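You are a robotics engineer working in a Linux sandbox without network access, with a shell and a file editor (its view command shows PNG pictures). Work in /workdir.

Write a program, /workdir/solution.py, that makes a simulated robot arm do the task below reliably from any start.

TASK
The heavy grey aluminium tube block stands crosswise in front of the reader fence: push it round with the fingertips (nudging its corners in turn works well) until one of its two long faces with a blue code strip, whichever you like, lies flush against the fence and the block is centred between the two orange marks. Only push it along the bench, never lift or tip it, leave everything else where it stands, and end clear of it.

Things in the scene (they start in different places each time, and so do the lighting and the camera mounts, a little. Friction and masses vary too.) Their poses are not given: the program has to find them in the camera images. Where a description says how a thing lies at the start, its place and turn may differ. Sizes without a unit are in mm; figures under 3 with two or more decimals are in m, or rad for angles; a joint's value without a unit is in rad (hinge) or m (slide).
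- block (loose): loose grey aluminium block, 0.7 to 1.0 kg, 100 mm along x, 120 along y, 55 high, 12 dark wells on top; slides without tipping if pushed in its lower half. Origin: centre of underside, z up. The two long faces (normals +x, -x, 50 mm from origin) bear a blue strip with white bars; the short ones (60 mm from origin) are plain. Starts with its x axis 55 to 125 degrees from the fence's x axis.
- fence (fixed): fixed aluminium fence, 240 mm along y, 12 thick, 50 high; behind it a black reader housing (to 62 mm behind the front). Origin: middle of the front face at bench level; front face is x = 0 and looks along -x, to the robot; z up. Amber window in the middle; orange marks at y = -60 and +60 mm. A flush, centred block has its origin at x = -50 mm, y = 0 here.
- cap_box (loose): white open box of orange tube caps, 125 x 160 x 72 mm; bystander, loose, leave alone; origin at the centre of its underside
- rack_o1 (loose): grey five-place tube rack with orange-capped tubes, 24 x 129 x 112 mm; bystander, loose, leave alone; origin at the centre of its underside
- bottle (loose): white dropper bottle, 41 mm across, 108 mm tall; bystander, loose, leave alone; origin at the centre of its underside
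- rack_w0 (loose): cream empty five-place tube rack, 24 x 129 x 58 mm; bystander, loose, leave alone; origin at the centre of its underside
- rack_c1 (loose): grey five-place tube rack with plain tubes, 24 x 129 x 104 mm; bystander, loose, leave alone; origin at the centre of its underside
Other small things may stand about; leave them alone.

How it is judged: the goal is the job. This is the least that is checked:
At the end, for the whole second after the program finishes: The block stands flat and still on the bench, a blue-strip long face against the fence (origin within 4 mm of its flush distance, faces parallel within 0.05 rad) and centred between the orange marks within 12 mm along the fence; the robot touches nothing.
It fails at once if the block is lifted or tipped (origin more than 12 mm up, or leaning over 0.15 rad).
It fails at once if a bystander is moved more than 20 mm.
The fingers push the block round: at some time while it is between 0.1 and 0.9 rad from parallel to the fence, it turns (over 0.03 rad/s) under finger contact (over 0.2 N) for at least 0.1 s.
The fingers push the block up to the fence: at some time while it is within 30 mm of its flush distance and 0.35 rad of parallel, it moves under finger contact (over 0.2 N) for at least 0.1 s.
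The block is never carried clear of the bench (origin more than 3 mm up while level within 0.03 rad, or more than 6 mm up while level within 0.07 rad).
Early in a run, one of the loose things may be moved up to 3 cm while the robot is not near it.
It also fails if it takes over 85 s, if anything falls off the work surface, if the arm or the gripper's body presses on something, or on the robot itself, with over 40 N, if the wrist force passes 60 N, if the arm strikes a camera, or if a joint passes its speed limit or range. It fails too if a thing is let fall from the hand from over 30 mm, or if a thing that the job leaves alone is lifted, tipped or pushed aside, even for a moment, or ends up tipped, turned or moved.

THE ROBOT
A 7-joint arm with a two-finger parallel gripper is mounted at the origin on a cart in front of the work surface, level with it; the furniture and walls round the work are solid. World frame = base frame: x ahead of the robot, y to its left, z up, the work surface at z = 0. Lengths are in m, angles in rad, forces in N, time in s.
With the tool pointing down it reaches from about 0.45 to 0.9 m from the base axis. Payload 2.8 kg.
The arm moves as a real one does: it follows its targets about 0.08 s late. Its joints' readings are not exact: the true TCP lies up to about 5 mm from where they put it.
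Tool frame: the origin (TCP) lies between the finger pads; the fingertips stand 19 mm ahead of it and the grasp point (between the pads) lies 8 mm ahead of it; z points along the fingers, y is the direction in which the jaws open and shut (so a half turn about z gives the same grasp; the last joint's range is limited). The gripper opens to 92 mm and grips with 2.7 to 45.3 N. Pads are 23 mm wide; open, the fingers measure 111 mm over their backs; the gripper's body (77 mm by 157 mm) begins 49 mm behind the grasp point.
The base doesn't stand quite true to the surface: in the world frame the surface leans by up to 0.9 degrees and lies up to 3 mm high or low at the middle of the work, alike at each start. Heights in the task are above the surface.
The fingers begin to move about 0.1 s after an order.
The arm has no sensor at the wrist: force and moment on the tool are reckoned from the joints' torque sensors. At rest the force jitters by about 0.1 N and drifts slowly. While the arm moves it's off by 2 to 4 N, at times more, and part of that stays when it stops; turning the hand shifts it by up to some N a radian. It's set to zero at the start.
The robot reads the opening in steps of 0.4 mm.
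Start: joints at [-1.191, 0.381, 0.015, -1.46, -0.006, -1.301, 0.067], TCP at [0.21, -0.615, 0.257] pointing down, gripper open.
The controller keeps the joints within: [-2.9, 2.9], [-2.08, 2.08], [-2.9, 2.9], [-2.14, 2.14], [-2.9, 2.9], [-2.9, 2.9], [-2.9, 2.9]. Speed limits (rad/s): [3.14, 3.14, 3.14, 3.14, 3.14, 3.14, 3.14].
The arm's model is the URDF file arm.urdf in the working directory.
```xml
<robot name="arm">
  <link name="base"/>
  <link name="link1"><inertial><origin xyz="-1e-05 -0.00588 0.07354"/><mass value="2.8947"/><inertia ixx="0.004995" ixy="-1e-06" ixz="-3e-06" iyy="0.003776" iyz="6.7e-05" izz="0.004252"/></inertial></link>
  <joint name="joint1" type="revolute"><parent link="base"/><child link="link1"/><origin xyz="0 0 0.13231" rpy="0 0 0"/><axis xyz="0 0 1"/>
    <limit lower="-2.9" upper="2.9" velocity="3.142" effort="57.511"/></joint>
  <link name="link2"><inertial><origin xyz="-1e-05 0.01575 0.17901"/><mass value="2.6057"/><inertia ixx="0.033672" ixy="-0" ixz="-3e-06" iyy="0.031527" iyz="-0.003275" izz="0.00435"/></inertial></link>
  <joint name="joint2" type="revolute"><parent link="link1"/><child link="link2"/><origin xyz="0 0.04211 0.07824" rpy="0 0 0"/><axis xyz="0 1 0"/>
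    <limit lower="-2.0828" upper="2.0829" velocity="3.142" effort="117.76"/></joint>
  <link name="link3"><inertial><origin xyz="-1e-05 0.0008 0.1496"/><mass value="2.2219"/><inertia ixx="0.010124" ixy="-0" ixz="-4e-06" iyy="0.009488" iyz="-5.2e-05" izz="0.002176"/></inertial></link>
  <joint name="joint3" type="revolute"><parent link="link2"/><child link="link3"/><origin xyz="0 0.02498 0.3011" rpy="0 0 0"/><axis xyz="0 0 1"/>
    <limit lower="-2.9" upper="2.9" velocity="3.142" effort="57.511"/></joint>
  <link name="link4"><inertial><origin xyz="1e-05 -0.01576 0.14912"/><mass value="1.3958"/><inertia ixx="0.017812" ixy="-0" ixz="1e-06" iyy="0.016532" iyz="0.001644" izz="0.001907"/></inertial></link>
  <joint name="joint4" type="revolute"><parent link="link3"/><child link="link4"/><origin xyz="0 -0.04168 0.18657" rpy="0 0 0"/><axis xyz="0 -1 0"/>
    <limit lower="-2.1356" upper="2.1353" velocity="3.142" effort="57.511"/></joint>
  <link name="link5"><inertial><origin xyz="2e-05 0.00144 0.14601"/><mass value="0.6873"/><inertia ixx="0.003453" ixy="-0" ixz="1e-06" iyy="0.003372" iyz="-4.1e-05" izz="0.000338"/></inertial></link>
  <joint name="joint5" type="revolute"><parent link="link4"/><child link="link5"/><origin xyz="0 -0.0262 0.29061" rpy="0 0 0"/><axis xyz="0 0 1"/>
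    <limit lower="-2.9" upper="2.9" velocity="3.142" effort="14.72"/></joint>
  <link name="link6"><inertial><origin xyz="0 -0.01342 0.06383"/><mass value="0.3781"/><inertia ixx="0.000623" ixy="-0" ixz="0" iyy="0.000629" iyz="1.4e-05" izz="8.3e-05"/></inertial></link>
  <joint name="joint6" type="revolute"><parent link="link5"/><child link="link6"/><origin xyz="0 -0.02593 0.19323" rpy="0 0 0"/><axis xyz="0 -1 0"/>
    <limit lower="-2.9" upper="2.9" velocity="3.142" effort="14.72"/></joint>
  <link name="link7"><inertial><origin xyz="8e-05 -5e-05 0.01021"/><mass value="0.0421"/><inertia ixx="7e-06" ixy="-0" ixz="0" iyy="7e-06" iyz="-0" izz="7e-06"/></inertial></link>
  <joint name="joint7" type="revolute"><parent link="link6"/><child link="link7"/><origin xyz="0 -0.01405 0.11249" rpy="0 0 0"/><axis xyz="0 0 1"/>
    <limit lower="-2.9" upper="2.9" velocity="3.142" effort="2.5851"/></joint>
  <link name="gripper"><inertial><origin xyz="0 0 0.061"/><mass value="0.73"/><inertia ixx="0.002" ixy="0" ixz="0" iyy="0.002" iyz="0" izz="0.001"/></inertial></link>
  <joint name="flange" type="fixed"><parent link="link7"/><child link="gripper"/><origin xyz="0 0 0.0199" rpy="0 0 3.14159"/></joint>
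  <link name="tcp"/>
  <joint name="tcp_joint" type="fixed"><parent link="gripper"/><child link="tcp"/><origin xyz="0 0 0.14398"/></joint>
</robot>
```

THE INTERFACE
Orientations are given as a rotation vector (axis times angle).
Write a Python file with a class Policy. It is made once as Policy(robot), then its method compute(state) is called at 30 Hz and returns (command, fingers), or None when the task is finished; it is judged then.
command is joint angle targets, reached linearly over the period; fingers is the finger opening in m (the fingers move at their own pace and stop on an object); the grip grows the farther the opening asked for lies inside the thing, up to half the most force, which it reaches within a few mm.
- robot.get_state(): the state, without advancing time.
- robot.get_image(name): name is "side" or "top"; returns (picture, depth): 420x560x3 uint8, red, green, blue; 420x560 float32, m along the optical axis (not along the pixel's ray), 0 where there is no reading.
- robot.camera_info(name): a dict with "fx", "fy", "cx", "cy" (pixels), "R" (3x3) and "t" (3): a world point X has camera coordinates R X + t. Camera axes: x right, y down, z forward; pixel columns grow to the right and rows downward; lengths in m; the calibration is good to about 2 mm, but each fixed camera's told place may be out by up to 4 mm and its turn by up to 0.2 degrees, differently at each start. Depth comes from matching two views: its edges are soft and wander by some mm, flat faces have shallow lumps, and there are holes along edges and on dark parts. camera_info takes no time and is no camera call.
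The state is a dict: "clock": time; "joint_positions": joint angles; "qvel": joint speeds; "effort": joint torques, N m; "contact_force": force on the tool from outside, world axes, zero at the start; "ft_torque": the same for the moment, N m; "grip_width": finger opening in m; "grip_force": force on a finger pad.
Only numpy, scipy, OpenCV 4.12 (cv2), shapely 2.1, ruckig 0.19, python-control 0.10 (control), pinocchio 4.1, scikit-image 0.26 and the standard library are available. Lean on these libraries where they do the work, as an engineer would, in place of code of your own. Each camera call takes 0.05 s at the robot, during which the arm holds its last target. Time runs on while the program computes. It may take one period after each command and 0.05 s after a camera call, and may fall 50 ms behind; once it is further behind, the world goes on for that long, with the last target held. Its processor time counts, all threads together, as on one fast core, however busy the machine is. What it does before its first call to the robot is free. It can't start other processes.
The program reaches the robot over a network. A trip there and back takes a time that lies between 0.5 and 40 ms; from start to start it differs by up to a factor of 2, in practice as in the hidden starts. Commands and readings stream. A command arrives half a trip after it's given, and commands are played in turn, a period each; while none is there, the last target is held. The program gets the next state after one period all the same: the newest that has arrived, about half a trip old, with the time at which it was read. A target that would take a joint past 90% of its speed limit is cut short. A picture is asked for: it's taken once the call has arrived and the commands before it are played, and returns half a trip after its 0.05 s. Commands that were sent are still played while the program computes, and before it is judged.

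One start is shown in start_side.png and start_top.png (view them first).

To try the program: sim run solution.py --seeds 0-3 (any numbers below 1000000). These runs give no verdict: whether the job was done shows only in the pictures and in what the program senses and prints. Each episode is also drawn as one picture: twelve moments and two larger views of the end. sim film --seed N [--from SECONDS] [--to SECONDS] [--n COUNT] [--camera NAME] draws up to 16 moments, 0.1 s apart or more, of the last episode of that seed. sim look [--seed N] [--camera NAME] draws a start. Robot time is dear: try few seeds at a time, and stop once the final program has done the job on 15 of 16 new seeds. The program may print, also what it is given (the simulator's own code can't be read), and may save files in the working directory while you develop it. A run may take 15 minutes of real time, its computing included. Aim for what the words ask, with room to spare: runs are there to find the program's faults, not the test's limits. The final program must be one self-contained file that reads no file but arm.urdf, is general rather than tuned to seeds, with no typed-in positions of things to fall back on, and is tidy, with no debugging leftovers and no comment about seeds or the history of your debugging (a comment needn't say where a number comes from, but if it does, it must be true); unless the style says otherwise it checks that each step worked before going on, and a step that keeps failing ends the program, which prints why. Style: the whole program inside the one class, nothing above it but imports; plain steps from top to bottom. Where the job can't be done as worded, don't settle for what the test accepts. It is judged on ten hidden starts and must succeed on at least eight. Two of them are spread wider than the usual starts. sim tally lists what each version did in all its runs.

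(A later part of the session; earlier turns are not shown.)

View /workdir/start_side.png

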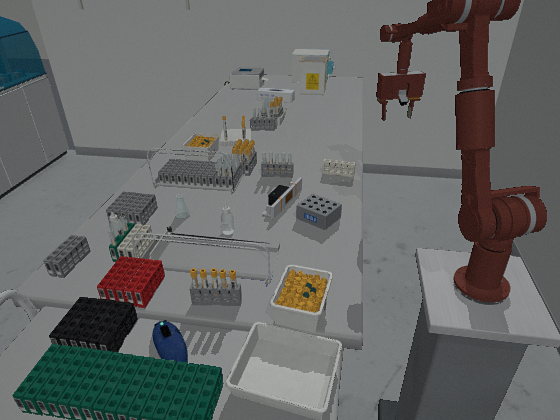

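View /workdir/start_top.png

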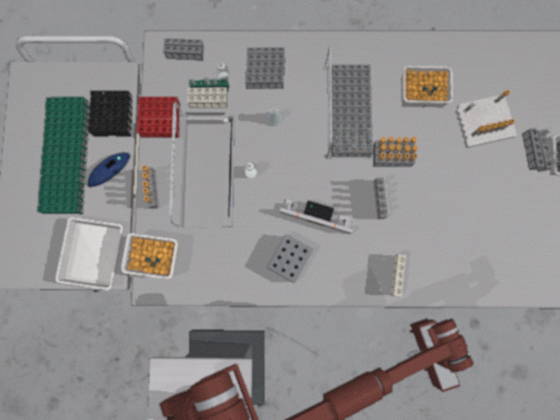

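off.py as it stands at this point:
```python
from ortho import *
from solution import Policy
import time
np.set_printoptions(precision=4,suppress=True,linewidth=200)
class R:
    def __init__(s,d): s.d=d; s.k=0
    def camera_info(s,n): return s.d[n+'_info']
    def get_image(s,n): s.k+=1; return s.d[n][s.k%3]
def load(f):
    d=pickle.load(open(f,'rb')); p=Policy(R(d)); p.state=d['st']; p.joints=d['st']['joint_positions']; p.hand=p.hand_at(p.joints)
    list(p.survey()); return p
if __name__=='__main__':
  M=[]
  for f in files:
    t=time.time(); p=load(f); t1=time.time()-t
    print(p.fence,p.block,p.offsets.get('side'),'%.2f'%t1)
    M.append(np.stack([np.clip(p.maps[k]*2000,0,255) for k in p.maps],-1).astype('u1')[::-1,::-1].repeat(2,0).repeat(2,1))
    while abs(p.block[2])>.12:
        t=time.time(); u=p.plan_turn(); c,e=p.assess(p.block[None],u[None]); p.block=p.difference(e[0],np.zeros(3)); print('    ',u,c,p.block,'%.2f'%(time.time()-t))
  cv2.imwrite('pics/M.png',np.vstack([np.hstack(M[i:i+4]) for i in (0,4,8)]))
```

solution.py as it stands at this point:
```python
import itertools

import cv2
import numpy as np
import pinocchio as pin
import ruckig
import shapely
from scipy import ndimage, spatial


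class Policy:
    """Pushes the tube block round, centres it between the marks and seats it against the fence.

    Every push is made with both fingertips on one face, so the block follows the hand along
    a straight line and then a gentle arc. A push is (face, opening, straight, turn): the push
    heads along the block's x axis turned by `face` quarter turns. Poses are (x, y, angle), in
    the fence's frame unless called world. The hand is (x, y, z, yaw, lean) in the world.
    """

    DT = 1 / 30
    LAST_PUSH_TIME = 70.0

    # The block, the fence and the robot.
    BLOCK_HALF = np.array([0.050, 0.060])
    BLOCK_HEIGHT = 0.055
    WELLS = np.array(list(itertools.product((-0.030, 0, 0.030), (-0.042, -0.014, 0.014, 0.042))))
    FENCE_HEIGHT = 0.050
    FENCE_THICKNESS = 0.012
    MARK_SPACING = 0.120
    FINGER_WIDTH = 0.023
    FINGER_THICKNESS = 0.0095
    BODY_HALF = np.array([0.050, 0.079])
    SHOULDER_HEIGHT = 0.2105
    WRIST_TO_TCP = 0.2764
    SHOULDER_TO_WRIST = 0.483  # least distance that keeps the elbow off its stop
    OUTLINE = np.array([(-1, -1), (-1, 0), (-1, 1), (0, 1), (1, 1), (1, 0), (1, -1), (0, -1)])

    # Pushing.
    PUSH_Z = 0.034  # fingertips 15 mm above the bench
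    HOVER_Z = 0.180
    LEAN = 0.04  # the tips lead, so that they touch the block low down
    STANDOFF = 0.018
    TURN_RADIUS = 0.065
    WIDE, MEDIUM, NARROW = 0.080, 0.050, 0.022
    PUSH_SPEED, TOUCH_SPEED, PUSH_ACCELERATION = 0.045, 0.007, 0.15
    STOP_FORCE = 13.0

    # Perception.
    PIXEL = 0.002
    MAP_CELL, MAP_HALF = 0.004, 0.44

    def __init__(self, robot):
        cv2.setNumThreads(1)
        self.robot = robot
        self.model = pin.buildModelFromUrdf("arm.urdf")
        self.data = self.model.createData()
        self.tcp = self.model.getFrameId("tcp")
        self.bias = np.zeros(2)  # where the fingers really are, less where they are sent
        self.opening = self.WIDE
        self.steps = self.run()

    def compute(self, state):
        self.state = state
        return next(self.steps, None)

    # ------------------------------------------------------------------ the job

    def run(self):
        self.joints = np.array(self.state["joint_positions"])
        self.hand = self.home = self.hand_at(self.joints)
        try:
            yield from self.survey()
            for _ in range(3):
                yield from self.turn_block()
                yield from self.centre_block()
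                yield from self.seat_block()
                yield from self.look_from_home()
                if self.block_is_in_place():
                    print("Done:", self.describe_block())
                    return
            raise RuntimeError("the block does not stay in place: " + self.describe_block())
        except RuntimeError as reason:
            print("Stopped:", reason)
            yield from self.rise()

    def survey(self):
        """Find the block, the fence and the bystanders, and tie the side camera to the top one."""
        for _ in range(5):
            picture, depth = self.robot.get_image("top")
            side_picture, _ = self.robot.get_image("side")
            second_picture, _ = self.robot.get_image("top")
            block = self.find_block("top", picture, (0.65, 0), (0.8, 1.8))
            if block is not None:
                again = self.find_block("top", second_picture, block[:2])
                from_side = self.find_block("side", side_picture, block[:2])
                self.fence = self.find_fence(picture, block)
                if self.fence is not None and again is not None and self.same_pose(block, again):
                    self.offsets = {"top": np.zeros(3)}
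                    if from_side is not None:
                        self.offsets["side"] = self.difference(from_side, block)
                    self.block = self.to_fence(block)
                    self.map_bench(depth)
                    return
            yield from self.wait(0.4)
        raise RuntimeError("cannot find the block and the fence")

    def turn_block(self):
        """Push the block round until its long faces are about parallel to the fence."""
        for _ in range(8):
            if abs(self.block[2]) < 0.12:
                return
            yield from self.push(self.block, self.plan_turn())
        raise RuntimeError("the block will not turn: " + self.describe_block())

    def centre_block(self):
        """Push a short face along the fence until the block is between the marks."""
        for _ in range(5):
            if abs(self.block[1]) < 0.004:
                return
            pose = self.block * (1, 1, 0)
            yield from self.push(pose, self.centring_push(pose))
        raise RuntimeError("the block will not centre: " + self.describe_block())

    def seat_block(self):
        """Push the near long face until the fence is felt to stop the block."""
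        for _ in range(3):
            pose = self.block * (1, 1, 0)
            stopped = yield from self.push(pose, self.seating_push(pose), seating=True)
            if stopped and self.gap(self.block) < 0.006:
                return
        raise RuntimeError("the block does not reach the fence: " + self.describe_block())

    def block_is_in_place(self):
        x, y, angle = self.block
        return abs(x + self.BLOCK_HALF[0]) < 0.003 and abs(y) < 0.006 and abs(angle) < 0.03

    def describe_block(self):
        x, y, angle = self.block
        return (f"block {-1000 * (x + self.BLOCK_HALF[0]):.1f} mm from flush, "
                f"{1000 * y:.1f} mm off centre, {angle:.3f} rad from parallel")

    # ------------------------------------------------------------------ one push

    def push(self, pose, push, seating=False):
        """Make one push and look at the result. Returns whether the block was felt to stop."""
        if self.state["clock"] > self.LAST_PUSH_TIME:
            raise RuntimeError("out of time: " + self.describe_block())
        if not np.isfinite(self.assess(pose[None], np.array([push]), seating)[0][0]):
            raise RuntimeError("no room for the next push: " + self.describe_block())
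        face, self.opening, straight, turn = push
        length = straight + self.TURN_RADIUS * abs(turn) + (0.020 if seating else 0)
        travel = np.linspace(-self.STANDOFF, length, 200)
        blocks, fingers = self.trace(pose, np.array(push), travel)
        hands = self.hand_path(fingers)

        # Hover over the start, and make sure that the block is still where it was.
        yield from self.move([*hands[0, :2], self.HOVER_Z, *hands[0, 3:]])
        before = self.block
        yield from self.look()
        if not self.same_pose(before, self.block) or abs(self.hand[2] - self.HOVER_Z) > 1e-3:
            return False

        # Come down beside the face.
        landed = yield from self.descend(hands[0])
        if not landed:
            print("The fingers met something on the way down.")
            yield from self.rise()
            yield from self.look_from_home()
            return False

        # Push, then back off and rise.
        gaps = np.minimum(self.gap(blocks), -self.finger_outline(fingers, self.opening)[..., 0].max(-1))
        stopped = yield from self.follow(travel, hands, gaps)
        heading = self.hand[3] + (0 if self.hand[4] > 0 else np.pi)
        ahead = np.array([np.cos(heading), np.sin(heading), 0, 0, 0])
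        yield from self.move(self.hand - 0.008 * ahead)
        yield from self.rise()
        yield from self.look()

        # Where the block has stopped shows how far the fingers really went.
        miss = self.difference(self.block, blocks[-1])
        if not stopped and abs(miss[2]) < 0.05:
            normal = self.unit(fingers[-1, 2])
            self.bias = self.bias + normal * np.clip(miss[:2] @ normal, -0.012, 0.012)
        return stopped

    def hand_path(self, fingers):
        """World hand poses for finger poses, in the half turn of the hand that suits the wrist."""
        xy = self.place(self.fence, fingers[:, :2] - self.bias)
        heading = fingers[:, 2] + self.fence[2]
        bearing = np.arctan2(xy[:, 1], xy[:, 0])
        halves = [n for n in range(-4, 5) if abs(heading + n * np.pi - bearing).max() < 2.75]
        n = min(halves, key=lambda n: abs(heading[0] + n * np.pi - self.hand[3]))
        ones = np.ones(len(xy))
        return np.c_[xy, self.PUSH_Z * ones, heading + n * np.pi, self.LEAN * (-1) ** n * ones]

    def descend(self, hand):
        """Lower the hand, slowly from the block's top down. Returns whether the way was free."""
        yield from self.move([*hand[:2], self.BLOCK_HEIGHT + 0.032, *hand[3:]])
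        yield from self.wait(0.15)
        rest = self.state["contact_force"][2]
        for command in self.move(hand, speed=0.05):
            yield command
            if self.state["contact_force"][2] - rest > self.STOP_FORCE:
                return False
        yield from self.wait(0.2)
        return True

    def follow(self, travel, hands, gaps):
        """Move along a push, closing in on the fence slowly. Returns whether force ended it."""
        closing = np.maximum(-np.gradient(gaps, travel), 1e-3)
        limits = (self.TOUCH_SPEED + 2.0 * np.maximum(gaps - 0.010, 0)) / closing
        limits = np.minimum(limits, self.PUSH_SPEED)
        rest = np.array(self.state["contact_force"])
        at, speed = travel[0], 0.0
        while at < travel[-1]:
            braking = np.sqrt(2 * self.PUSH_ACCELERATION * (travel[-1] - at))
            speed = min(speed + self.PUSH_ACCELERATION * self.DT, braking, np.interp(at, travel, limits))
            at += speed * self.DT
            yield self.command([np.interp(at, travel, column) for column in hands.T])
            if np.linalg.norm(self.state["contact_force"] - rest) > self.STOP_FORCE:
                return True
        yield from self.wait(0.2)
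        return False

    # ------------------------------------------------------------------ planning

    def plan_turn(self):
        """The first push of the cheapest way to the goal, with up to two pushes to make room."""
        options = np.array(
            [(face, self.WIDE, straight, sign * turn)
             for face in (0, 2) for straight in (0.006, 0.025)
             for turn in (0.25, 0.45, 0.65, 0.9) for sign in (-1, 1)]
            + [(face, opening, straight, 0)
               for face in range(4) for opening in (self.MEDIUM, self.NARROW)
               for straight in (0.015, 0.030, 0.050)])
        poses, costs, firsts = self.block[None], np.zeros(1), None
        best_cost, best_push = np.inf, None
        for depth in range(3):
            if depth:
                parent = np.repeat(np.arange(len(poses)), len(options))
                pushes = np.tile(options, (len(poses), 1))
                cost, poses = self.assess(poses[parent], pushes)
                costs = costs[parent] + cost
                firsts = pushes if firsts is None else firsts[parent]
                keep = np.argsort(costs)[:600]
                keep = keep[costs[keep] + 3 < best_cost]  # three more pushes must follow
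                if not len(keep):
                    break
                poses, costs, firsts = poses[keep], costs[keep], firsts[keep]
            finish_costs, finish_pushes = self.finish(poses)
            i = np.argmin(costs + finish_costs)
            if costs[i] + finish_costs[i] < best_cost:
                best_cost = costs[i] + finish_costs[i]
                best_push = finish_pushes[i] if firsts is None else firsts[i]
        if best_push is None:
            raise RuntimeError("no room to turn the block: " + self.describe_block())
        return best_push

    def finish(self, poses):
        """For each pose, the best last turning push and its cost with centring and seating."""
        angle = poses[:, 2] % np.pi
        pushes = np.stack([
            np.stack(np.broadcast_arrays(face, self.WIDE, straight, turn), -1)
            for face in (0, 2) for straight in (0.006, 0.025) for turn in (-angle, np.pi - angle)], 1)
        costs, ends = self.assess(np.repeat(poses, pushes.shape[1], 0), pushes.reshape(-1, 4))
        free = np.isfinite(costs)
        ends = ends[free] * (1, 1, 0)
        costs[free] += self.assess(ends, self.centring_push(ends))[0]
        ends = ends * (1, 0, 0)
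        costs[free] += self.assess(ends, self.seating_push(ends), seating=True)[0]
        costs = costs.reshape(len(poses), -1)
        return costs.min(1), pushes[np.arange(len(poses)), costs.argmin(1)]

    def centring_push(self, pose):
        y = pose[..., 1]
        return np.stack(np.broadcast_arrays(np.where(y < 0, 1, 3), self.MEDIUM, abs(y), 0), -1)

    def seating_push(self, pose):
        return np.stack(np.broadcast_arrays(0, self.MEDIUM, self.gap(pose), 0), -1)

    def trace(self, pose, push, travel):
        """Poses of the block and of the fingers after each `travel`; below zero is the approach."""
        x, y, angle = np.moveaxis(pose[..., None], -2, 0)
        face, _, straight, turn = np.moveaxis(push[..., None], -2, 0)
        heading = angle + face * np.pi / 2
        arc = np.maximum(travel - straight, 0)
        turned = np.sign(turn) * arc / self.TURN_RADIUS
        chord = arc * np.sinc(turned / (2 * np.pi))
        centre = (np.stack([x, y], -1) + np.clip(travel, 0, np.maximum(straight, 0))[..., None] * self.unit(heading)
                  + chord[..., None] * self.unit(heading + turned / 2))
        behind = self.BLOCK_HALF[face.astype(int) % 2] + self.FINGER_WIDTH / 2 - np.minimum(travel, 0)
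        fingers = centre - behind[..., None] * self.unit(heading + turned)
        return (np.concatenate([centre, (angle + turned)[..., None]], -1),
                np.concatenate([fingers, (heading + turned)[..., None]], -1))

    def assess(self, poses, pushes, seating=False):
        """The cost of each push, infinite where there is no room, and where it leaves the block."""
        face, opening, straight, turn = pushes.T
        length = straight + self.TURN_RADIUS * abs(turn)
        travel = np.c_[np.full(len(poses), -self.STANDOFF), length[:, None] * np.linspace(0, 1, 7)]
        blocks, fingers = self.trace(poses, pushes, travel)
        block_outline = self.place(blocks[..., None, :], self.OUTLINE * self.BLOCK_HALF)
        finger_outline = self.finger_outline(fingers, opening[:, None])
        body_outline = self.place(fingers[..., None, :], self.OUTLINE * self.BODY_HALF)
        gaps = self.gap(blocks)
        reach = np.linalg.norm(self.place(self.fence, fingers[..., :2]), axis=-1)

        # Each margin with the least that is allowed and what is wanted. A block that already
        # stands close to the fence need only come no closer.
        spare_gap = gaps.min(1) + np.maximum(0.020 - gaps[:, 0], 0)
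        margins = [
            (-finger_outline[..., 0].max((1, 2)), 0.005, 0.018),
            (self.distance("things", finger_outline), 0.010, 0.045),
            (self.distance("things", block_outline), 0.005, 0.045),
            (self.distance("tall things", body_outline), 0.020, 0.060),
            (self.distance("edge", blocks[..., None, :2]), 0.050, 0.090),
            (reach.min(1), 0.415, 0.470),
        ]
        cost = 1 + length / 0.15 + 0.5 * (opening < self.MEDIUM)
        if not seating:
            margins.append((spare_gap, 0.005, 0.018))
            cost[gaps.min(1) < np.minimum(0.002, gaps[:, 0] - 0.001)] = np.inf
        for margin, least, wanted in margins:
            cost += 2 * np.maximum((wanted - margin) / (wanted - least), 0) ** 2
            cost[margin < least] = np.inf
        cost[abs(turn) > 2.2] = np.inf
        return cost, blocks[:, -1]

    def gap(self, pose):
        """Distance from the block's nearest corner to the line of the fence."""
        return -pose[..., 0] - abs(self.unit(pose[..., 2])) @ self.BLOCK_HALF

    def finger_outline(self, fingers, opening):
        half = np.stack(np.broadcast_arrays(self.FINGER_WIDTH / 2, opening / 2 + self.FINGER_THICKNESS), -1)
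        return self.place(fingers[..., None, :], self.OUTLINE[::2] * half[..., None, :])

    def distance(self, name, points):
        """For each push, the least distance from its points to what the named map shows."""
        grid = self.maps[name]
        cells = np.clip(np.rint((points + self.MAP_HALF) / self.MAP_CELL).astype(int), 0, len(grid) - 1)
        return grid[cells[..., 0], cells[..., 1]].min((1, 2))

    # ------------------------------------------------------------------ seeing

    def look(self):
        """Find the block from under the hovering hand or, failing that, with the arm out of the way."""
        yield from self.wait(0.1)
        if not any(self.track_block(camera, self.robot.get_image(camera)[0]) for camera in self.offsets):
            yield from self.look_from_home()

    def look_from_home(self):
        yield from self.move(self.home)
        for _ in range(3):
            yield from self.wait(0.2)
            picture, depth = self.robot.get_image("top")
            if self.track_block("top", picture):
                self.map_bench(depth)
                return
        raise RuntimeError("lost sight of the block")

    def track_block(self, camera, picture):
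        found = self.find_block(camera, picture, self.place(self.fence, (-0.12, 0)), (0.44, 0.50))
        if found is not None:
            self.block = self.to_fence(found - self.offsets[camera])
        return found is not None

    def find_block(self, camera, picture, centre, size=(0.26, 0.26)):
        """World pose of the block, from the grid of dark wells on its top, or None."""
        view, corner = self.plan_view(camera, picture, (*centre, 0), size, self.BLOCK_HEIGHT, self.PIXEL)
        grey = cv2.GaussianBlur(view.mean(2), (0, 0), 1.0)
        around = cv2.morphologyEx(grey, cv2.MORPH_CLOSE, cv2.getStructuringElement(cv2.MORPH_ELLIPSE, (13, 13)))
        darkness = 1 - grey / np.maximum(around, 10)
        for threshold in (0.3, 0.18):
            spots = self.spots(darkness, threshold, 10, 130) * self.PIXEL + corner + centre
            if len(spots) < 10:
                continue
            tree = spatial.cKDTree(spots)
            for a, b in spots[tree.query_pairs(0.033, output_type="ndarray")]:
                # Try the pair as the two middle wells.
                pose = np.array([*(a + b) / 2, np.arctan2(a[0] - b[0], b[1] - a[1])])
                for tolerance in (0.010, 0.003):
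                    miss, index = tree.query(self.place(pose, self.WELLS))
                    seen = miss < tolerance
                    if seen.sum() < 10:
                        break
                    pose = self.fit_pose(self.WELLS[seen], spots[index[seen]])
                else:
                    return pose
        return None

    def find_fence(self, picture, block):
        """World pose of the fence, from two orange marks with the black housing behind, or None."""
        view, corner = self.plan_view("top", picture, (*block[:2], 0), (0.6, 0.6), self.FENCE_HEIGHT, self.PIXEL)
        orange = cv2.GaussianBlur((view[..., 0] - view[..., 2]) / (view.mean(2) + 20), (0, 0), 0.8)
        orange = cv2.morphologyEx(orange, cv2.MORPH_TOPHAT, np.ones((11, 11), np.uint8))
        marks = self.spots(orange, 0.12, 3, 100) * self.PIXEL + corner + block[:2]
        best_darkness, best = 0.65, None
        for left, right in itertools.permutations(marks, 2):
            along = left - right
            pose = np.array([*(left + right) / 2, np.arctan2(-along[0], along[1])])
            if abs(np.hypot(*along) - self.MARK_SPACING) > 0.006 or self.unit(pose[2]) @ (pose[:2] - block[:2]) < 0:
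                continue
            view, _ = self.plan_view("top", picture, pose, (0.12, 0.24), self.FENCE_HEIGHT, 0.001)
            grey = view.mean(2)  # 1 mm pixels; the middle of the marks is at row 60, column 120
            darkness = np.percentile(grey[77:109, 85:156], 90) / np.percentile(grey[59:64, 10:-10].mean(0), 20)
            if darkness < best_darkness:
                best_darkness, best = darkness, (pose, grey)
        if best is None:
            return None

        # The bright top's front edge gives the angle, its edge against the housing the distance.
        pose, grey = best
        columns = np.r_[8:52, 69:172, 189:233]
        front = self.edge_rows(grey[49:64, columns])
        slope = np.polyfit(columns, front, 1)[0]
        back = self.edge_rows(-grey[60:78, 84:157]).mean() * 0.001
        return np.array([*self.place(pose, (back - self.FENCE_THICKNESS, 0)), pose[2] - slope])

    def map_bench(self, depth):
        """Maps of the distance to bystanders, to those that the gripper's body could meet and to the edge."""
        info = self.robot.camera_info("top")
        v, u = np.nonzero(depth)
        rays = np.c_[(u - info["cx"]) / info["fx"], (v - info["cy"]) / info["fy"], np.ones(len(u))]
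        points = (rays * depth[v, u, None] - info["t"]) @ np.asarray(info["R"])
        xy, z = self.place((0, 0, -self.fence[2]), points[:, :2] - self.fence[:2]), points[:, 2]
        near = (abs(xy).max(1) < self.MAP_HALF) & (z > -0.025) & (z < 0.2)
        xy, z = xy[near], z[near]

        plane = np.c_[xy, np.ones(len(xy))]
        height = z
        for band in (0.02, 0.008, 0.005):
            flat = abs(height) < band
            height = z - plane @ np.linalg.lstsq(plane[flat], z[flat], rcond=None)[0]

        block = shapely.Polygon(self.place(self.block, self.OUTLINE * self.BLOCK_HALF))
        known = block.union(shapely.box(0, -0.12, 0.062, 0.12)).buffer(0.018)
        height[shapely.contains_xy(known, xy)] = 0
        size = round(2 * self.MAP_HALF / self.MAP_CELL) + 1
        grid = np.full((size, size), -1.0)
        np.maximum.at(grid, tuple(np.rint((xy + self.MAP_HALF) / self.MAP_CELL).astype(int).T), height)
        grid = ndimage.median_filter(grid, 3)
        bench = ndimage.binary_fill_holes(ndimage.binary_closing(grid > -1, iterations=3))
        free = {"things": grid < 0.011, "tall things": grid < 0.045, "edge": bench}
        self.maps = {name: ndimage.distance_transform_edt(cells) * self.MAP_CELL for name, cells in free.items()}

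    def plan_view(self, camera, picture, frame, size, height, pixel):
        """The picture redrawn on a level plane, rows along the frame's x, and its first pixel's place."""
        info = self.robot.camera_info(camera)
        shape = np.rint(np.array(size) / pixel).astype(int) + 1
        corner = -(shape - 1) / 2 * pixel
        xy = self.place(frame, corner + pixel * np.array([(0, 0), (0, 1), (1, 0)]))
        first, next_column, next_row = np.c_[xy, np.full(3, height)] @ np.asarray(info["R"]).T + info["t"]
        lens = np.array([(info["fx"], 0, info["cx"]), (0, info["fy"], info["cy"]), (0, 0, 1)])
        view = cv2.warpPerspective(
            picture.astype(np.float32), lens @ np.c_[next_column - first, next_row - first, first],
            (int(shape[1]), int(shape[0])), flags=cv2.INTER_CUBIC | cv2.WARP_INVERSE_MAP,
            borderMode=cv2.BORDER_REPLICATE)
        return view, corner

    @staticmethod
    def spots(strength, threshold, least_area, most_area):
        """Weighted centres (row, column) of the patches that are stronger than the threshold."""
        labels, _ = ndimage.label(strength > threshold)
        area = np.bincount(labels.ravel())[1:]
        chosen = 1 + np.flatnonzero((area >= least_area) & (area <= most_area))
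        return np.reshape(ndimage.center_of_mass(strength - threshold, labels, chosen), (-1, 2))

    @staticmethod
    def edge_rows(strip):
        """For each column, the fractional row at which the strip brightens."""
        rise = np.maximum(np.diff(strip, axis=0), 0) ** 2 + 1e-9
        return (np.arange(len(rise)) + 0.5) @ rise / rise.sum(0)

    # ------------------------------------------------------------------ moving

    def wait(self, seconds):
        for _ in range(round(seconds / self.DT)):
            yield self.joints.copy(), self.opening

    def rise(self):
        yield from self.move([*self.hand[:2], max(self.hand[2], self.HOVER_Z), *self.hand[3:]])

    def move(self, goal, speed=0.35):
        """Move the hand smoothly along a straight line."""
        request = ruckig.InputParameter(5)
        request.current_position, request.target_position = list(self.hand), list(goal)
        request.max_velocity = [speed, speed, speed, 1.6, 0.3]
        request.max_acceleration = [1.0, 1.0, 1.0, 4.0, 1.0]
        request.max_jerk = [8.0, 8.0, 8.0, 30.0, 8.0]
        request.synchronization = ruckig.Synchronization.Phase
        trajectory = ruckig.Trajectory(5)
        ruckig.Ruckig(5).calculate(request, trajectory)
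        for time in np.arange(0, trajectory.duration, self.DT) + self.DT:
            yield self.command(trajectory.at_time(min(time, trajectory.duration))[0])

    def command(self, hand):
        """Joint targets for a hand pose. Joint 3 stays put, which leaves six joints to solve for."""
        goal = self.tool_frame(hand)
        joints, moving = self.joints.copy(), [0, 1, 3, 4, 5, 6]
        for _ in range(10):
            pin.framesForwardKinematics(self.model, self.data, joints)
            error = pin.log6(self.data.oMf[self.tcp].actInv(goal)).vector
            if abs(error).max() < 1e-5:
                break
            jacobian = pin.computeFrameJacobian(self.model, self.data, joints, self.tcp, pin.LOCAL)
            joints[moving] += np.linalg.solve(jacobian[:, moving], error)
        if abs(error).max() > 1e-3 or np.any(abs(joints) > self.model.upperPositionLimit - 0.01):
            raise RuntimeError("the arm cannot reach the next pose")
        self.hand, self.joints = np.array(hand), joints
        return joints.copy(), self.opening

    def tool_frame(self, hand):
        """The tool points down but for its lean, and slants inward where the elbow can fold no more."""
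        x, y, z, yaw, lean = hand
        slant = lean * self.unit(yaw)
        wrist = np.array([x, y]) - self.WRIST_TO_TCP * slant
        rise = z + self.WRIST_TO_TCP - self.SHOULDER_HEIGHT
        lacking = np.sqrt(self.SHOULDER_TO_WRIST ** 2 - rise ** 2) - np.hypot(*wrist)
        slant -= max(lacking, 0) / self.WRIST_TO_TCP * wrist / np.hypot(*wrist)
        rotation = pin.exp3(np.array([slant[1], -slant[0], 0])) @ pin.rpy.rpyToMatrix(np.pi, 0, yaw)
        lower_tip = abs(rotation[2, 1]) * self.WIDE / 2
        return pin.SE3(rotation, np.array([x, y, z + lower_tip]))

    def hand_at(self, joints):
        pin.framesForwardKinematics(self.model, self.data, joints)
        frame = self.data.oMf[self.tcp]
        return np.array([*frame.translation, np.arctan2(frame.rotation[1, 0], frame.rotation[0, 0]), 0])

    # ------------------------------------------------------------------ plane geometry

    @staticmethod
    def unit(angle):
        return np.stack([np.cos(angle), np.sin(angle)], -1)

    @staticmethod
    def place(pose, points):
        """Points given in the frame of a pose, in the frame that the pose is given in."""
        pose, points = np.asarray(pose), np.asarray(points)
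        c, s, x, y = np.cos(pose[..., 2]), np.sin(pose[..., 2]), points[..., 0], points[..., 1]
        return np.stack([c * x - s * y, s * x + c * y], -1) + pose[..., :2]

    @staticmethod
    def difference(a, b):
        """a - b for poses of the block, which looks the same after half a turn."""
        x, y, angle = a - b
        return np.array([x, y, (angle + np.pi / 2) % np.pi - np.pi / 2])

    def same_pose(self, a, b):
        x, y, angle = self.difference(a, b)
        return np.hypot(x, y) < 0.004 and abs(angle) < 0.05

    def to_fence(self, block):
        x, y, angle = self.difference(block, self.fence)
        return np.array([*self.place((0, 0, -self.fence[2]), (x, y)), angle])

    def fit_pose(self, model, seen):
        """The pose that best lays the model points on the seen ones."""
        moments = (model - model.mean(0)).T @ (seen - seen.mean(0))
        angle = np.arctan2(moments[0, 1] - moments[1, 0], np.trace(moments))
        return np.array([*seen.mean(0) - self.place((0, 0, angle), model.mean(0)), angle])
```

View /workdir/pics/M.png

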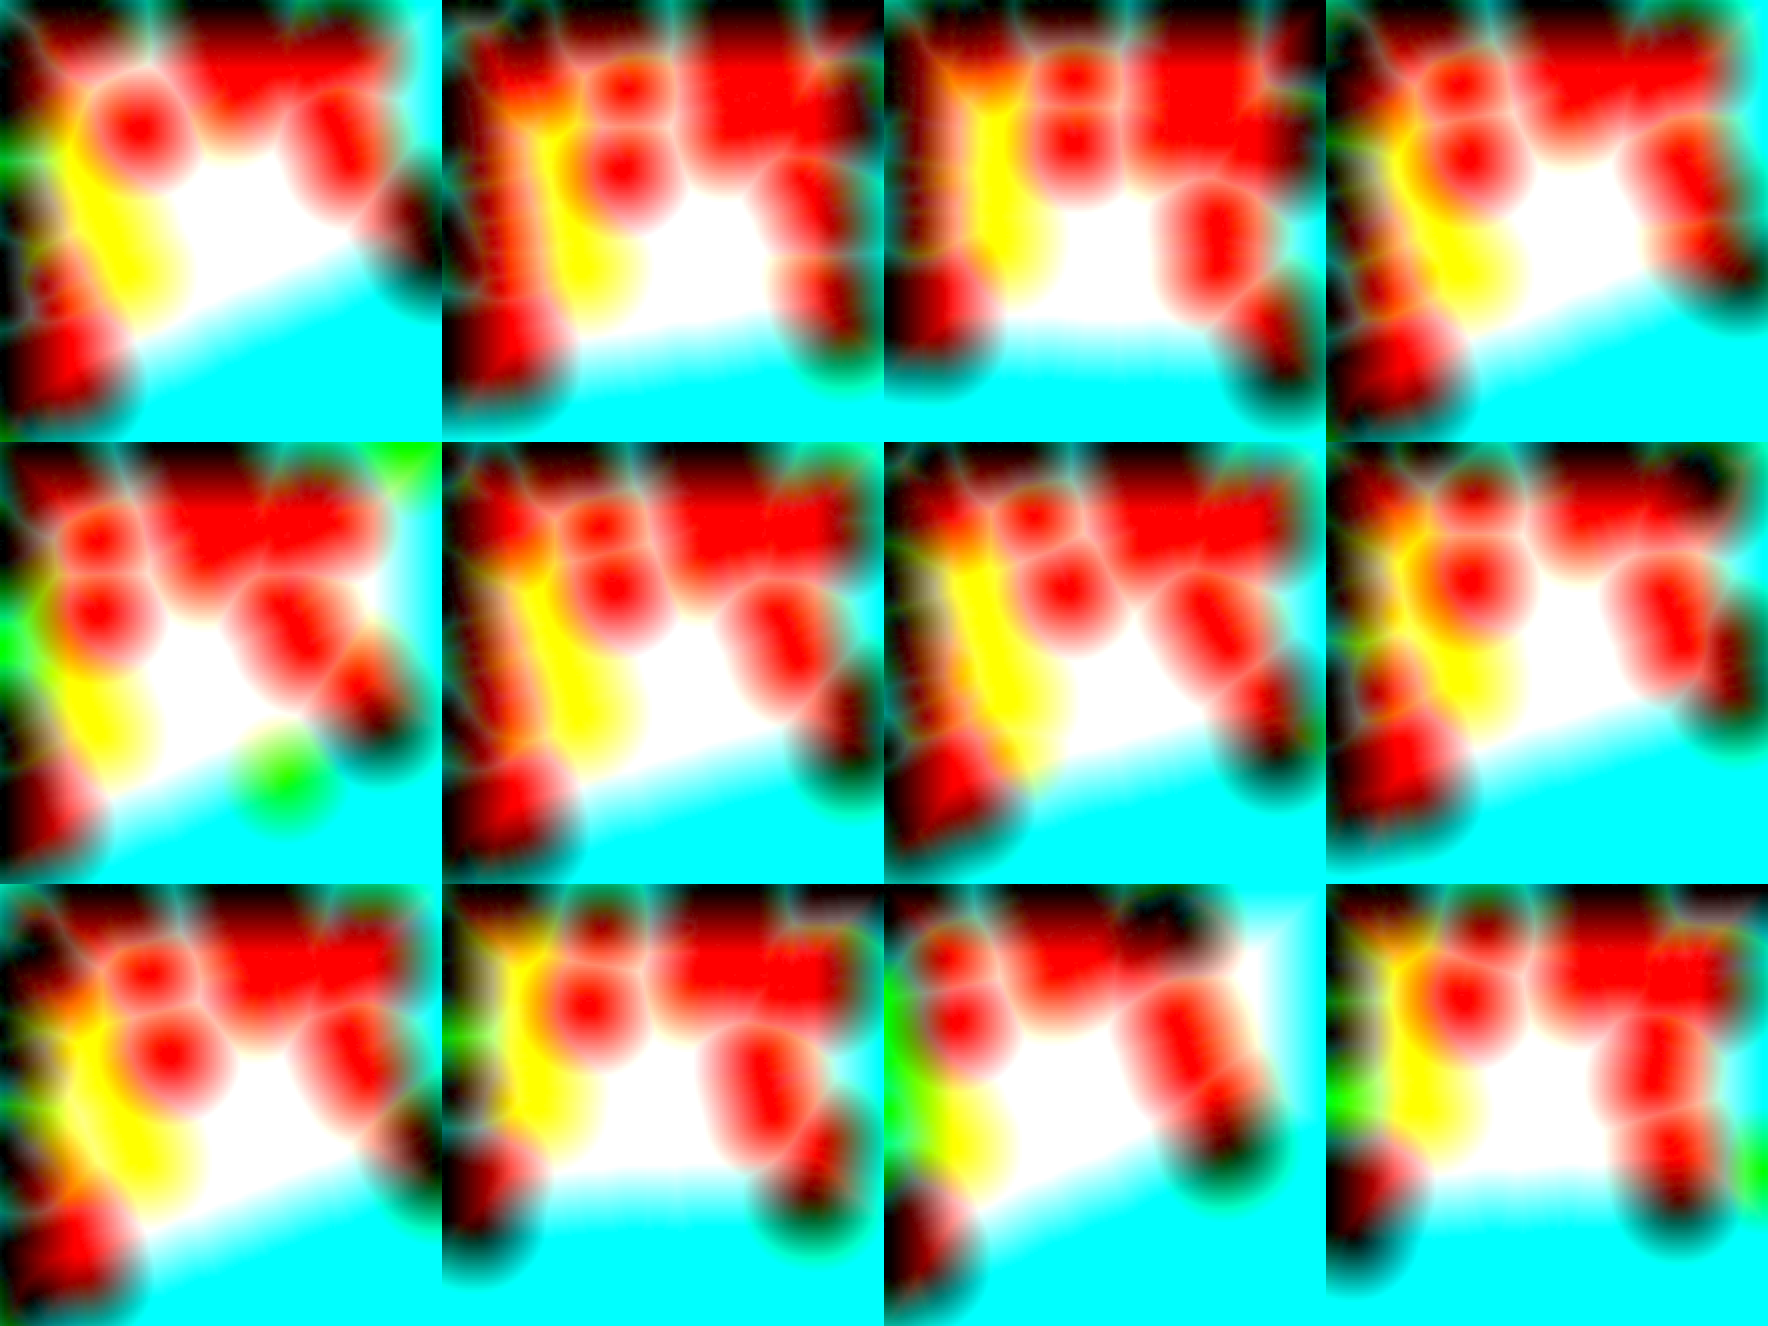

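```bash
cd /workdir; python - <<'E'
s=open('solution.py').read()
s=s.replace("""        near = (abs(xy).max(1) < self.MAP_HALF) & (z > -0.025) & (z < 0.2)
""","""        arm = np.zeros(depth.shape, np.uint8)
        arm[v, u] = z > 0.25
        arm = cv2.dilate(arm, np.ones((11, 11), np.uint8))  # with its soft edges
        near = (abs(xy).max(1) < self.MAP_HALF) & (z > -0.025) & (arm[v, u] == 0)
""")
open('solution.py','w').write(s)
E
cat > dbg_tail.py <<'E'

import pickle, os
np.set_printoptions(precision=4,suppress=True,linewidth=200)
class Policy(Policy):
    VERB=False
    def compute(s,st):
        if not hasattr(s,'log'): s.log=[]; s.looks=[]; s.phase=''
        c=super().compute(st)
        s.log.append((st['clock'],s.phase,st['contact_force'],s.hand_at(st['joint_positions']),s.hand.copy(),st['joint_positions']))
        if c is None:
            top=s.robot.get_image('top'); side=s.robot.get_image('side')
            pickle.dump(dict(log=s.log,looks=s.looks,fence=s.fence,block=s.block,top=top,side=side,top_info=s.robot.camera_info('top'),side_info=s.robot.camera_info('side')),open('/workdir/data/run_%d.pkl'%int(abs(s.robot.camera_info('top')['t'][0])*1e6),'wb'))
            print('file',int(abs(s.robot.camera_info('top')['t'][0])*1e6))
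        return c
    def survey(s):
        yield from super().survey()
        print('fence',s.fence,'block',s.block,'off',s.offsets.get('side'))
    def track_block(s,cam,pic):
        old=s.block
        r=super().track_block(cam,pic); s.looks.append((cam,pic,r,s.block)); s.seen=getattr(s,'seen','')+(cam[0].upper() if r else cam[0])
        return r
    def follow(s,*a):
        s.phase='push'; n=len(s.log); r=yield from super().follow(*a); s.phase=''
        F=np.array([l[2] for l in s.log[n:]]); F=np.linalg.norm(F-F[0],axis=1); s.fm=(F.max(),np.median(F)); s.nn=n
        return r
    def descend(s,h):
        n=len(s.log); r=yield from super().descend(h)
        F=np.array([l[2][2] for l in s.log[n:]]); s.dz=np.ptp(F)
        return r
    def push(s,pose,push,seating=False):
        b=s.block; s.fm=None; s.seen=''; s.dz=0; exp=s.assess(pose[None],np.array([push]),seating); s.nn=len(s.log)
        r=yield from super().push(pose,push,seating)
        F=np.array([l[2] for l in s.log[s.nn:]] or [np.zeros(3)])
        print('t=%.1f'%s.state['clock'],np.array(push),'c%.1f'%exp[0][0],'->',s.block,'miss',s.difference(s.block,exp[1][0]),'bias',s.bias,'stop',r,'F',s.fm and np.round(s.fm,1),'pk %.1f dz %.1f'%(np.linalg.norm(F-F[0],axis=1).max(),s.dz),s.seen)
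        return r
E
cat solution.py dbg_tail.py > dbg.py; sim run dbg.py --seeds 0-2
```

```text
seed 0: ran (34.49 s, 0.21 s of it while the program computed)
  peaks (forces smoothed over 0.04 s; joint_speed as a share of its limit): {'wrist_N': 15.67, 'joint_speed': 0.58}
  printed:
    fence [ 0.5913 -0.2856 -0.4426] block [-0.108   0.0414 -1.2996] off [-0.0056  0.0115  0.0083]
    t=8.4 [ 0.     0.08   0.006 -0.9  ] c1.9 -> [-0.1145 -0.0188  0.9392] miss [ 0.002   0.0012 -0.0028] bias [0.0013 0.0017] stop False F [4.7 2.8] pk 4.7 dz 2.3 TT
    t=17.3 [ 0.      0.08    0.006  -0.9392] c2.5 -> [-0.056   0.0144 -0.0048] miss [ 0.0026  0.0017 -0.0048] bias [0.0038 0.0017] stop False F [6.  1.6] pk 6.2 dz 2.6 tStS
    t=24.0 [3.     0.05   0.0144 0.    ] c1.1 -> [-0.0553 -0.0023 -0.0108] miss [ 0.0007 -0.0023 -0.0108] bias [ 0.0038 -0.0006] stop False F [4.8 1.8] pk 4.8 dz 2.5 TT
    t=31.0 [0.     0.05   0.0053 0.    ] c1.0 -> [-0.051  -0.0029  0.0022] miss [-0.001  -0.0006  0.0022] bias [ 0.0038 -0.0006] stop True F [12.4  2.2] pk 14.5 dz 4.8 TtS
    Done: block 0.6 mm from flush, -3.2 mm off centre, -0.001 rad from parallel
    file 221354
seed 1: ran (28.22 s, 0.12 s of it while the program computed)
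  peaks (forces smoothed over 0.04 s; joint_speed as a share of its limit): {'wrist_N': 13.3, 'joint_speed': 0.72}
  printed:
    fence [ 0.636 -0.287  0.023] block [-0.1281 -0.0077  1.4604] off [ 0.0018 -0.0088  0.0057]
    t=8.6 [ 0.      0.08    0.006  -1.4604] c2.0 -> [-0.0647  0.057  -0.0087] miss [-0.0018  0.0009 -0.0087] bias [-0.0018  0.    ] stop False F [4.9 3.2] pk 5.4 dz 3.3 TtS
    t=16.2 [3.    0.05  0.057 0.   ] c1.4 -> [-0.0647  0.0013 -0.0056] miss [-0.      0.0013 -0.0056] bias [-0.0018  0.0013] stop False F [5.  3.4] pk 5.1 dz 3.8 TT
    t=24.6 [0.     0.05   0.0147 0.    ] c1.1 -> [-0.0504  0.0012 -0.0001] miss [-0.0004 -0.0001 -0.0001] bias [-0.0018  0.0013] stop True F [12.5  1.8] pk 14.2 dz 3.7 tStS
    Done: block 0.7 mm from flush, 0.6 mm off centre, 0.000 rad from parallel
    file 226658
seed 2: ran (29.2 s, 0.12 s of it while the program computed)
  peaks (forces smoothed over 0.04 s; joint_speed as a share of its limit): {'wrist_N': 13.11, 'joint_speed': 0.59}
  printed:
    fence [ 0.6116 -0.2766 -0.4049] block [-0.1168  0.0231  1.0359] off [0.001  0.0121 0.0006]
    t=9.9 [2.     0.08   0.006  2.1057] c2.6 -> [-0.0599 -0.0858 -0.0082] miss [ 0.004  -0.0055 -0.0082] bias [ 0.004 -0.   ] stop False F [4.7 2.8] pk 5.1 dz 4.0 TtS
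    t=18.2 [1.     0.05   0.0858 0.    ] c1.6 -> [-0.0596  0.0009 -0.0007] miss [ 0.0003  0.0009 -0.0007] bias [0.004  0.0009] stop False F [3.1 1.9] pk 3.1 dz 2.5 TtS
    t=25.8 [0.     0.05   0.0096 0.    ] c1.1 -> [-0.0512 -0.0002  0.0049] miss [-0.0012 -0.0011  0.0049] bias [0.004  0.0009] stop True F [12.4  2.7] pk 14.4 dz 2.4 TtS
    Done: block 0.6 mm from flush, -0.2 mm off centre, -0.000 rad from parallel
    file 213501
seed 0 drawn, picture: /workdir/pics/film_16_0.png
seed 1 drawn, picture: /workdir/pics/film_16_1.png
seed 2 drawn, picture: /workdir/pics/film_16_2.png
3 run
```

View /workdir/pics/film_16_0.png

```bash
cd /workdir; cat > mc.py <<'E'
# offline planner study: wide starts + block shifted 3 cm, ideal pushes with hand offset
from off import *
import collections,sys
rng=np.random.default_rng(int(sys.argv[1]) if len(sys.argv)>1 else 0)
P=[load(f) for f in files]
res=collections.Counter(); tmax=0
for it in range(600):
    p=P[it%12]; f0=p.fence.copy()
    p.fence=f0+np.r_[p.unit(np.arctan2(f0[1],f0[0]))*rng.uniform(-.03,.02),0]
    b=np.array([rng.uniform(-.145,-.095),rng.uniform(-.06,.06),np.radians(rng.uniform(52,128))])
    if it%2: b[:2]+=p.unit(rng.uniform(0,7))*.03
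    p.block=p.difference(b,np.zeros(3)); b0=p.block.copy()
    if p.gap(b)>0.001:
      n=0
      try:
        while abs(p.block[2])>.12:
            t=time.time(); u=p.plan_turn(); tmax=max(tmax,time.time()-t); c,e=p.assess(p.block[None],u[None]); p.block=p.difference(e[0]+rng.normal(size=3)*[.002,.002,.01],np.zeros(3)); n+=1
            if n>7: raise RuntimeError('loop')
        pose=p.block*(1,1,0)
        if not np.isfinite(p.assess(pose[None],p.centring_push(pose)[None])[0][0]): raise RuntimeError('centre')
        pose=pose*(1,0,0)
        if not np.isfinite(p.assess(pose[None],p.seating_push(pose)[None],True)[0][0]): raise RuntimeError('seat')
        res[n]+=1
      except RuntimeError as e:
        res['fail']+=1; print(it%12,str(e)[:12],n,b0,'gap %.4f'%p.gap(b0),'r %.3f'%np.hypot(*p.place(p.fence,b0[:2])),p.place(p.fence,b0[:2]),p.block)
    p.fence=f0
print(res,tmax)
E
python mc.py
```

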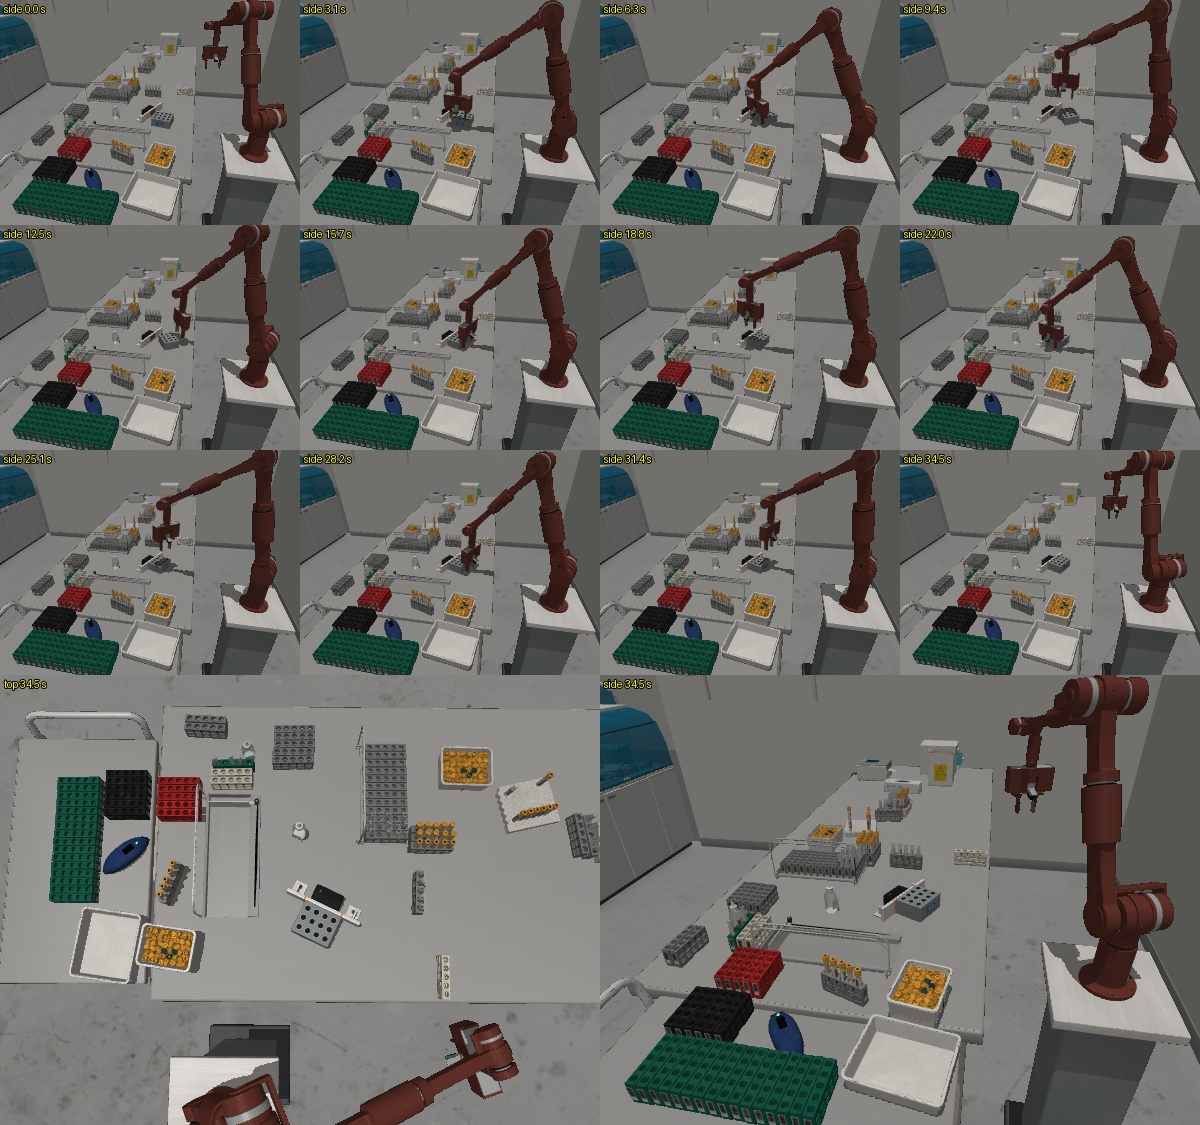

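```text
1 no room to t 0 [-0.0878  0.0528 -1.1518] gap 0.0127 r 0.611 [ 0.5796 -0.193 ] [-0.0878  0.0528 -1.1518]
11 no room to t 0 [-0.0682 -0.0311 -1.5546] gap 0.0074 r 0.604 [ 0.4921 -0.3494] [-0.0682 -0.0311 -1.5546]
1 no room to t 0 [-0.1006  0.0584 -1.379 ] gap 0.0321 r 0.580 [ 0.5519 -0.1792] [-0.1006  0.0584 -1.379 ]
5 no room to t 0 [-0.1035  0.0608  1.2567] gap 0.0310 r 0.566 [ 0.5392 -0.1706] [-0.1035  0.0608  1.2567]
8 no room to t 1 [-0.1098  0.0587 -1.4944] gap 0.0462 r 0.573 [ 0.5478 -0.1695] [-0.0765  0.0642 -1.4991]
1 no room to t 0 [-0.0877  0.061  -1.3679] gap 0.0188 r 0.582 [ 0.5549 -0.1746] [-0.0877  0.061  -1.3679]
3 no room to t 0 [-0.0857  0.0615 -1.1334] gap 0.0102 r 0.568 [ 0.5392 -0.1782] [-0.0857  0.0615 -1.1334]
5 no room to t 0 [-0.0741  0.0738  1.3525] gap 0.0047 r 0.583 [ 0.5599 -0.1624] [-0.0741  0.0738  1.3525]
3 no room to t 0 [-0.0844  0.0756  1.2118] gap 0.0107 r 0.563 [ 0.5389 -0.1626] [-0.0844  0.0756  1.2118]
Counter({1: 313, 2: 243, 3: 26, 'fail': 9, 4: 1}) 0.11953997611999512
```

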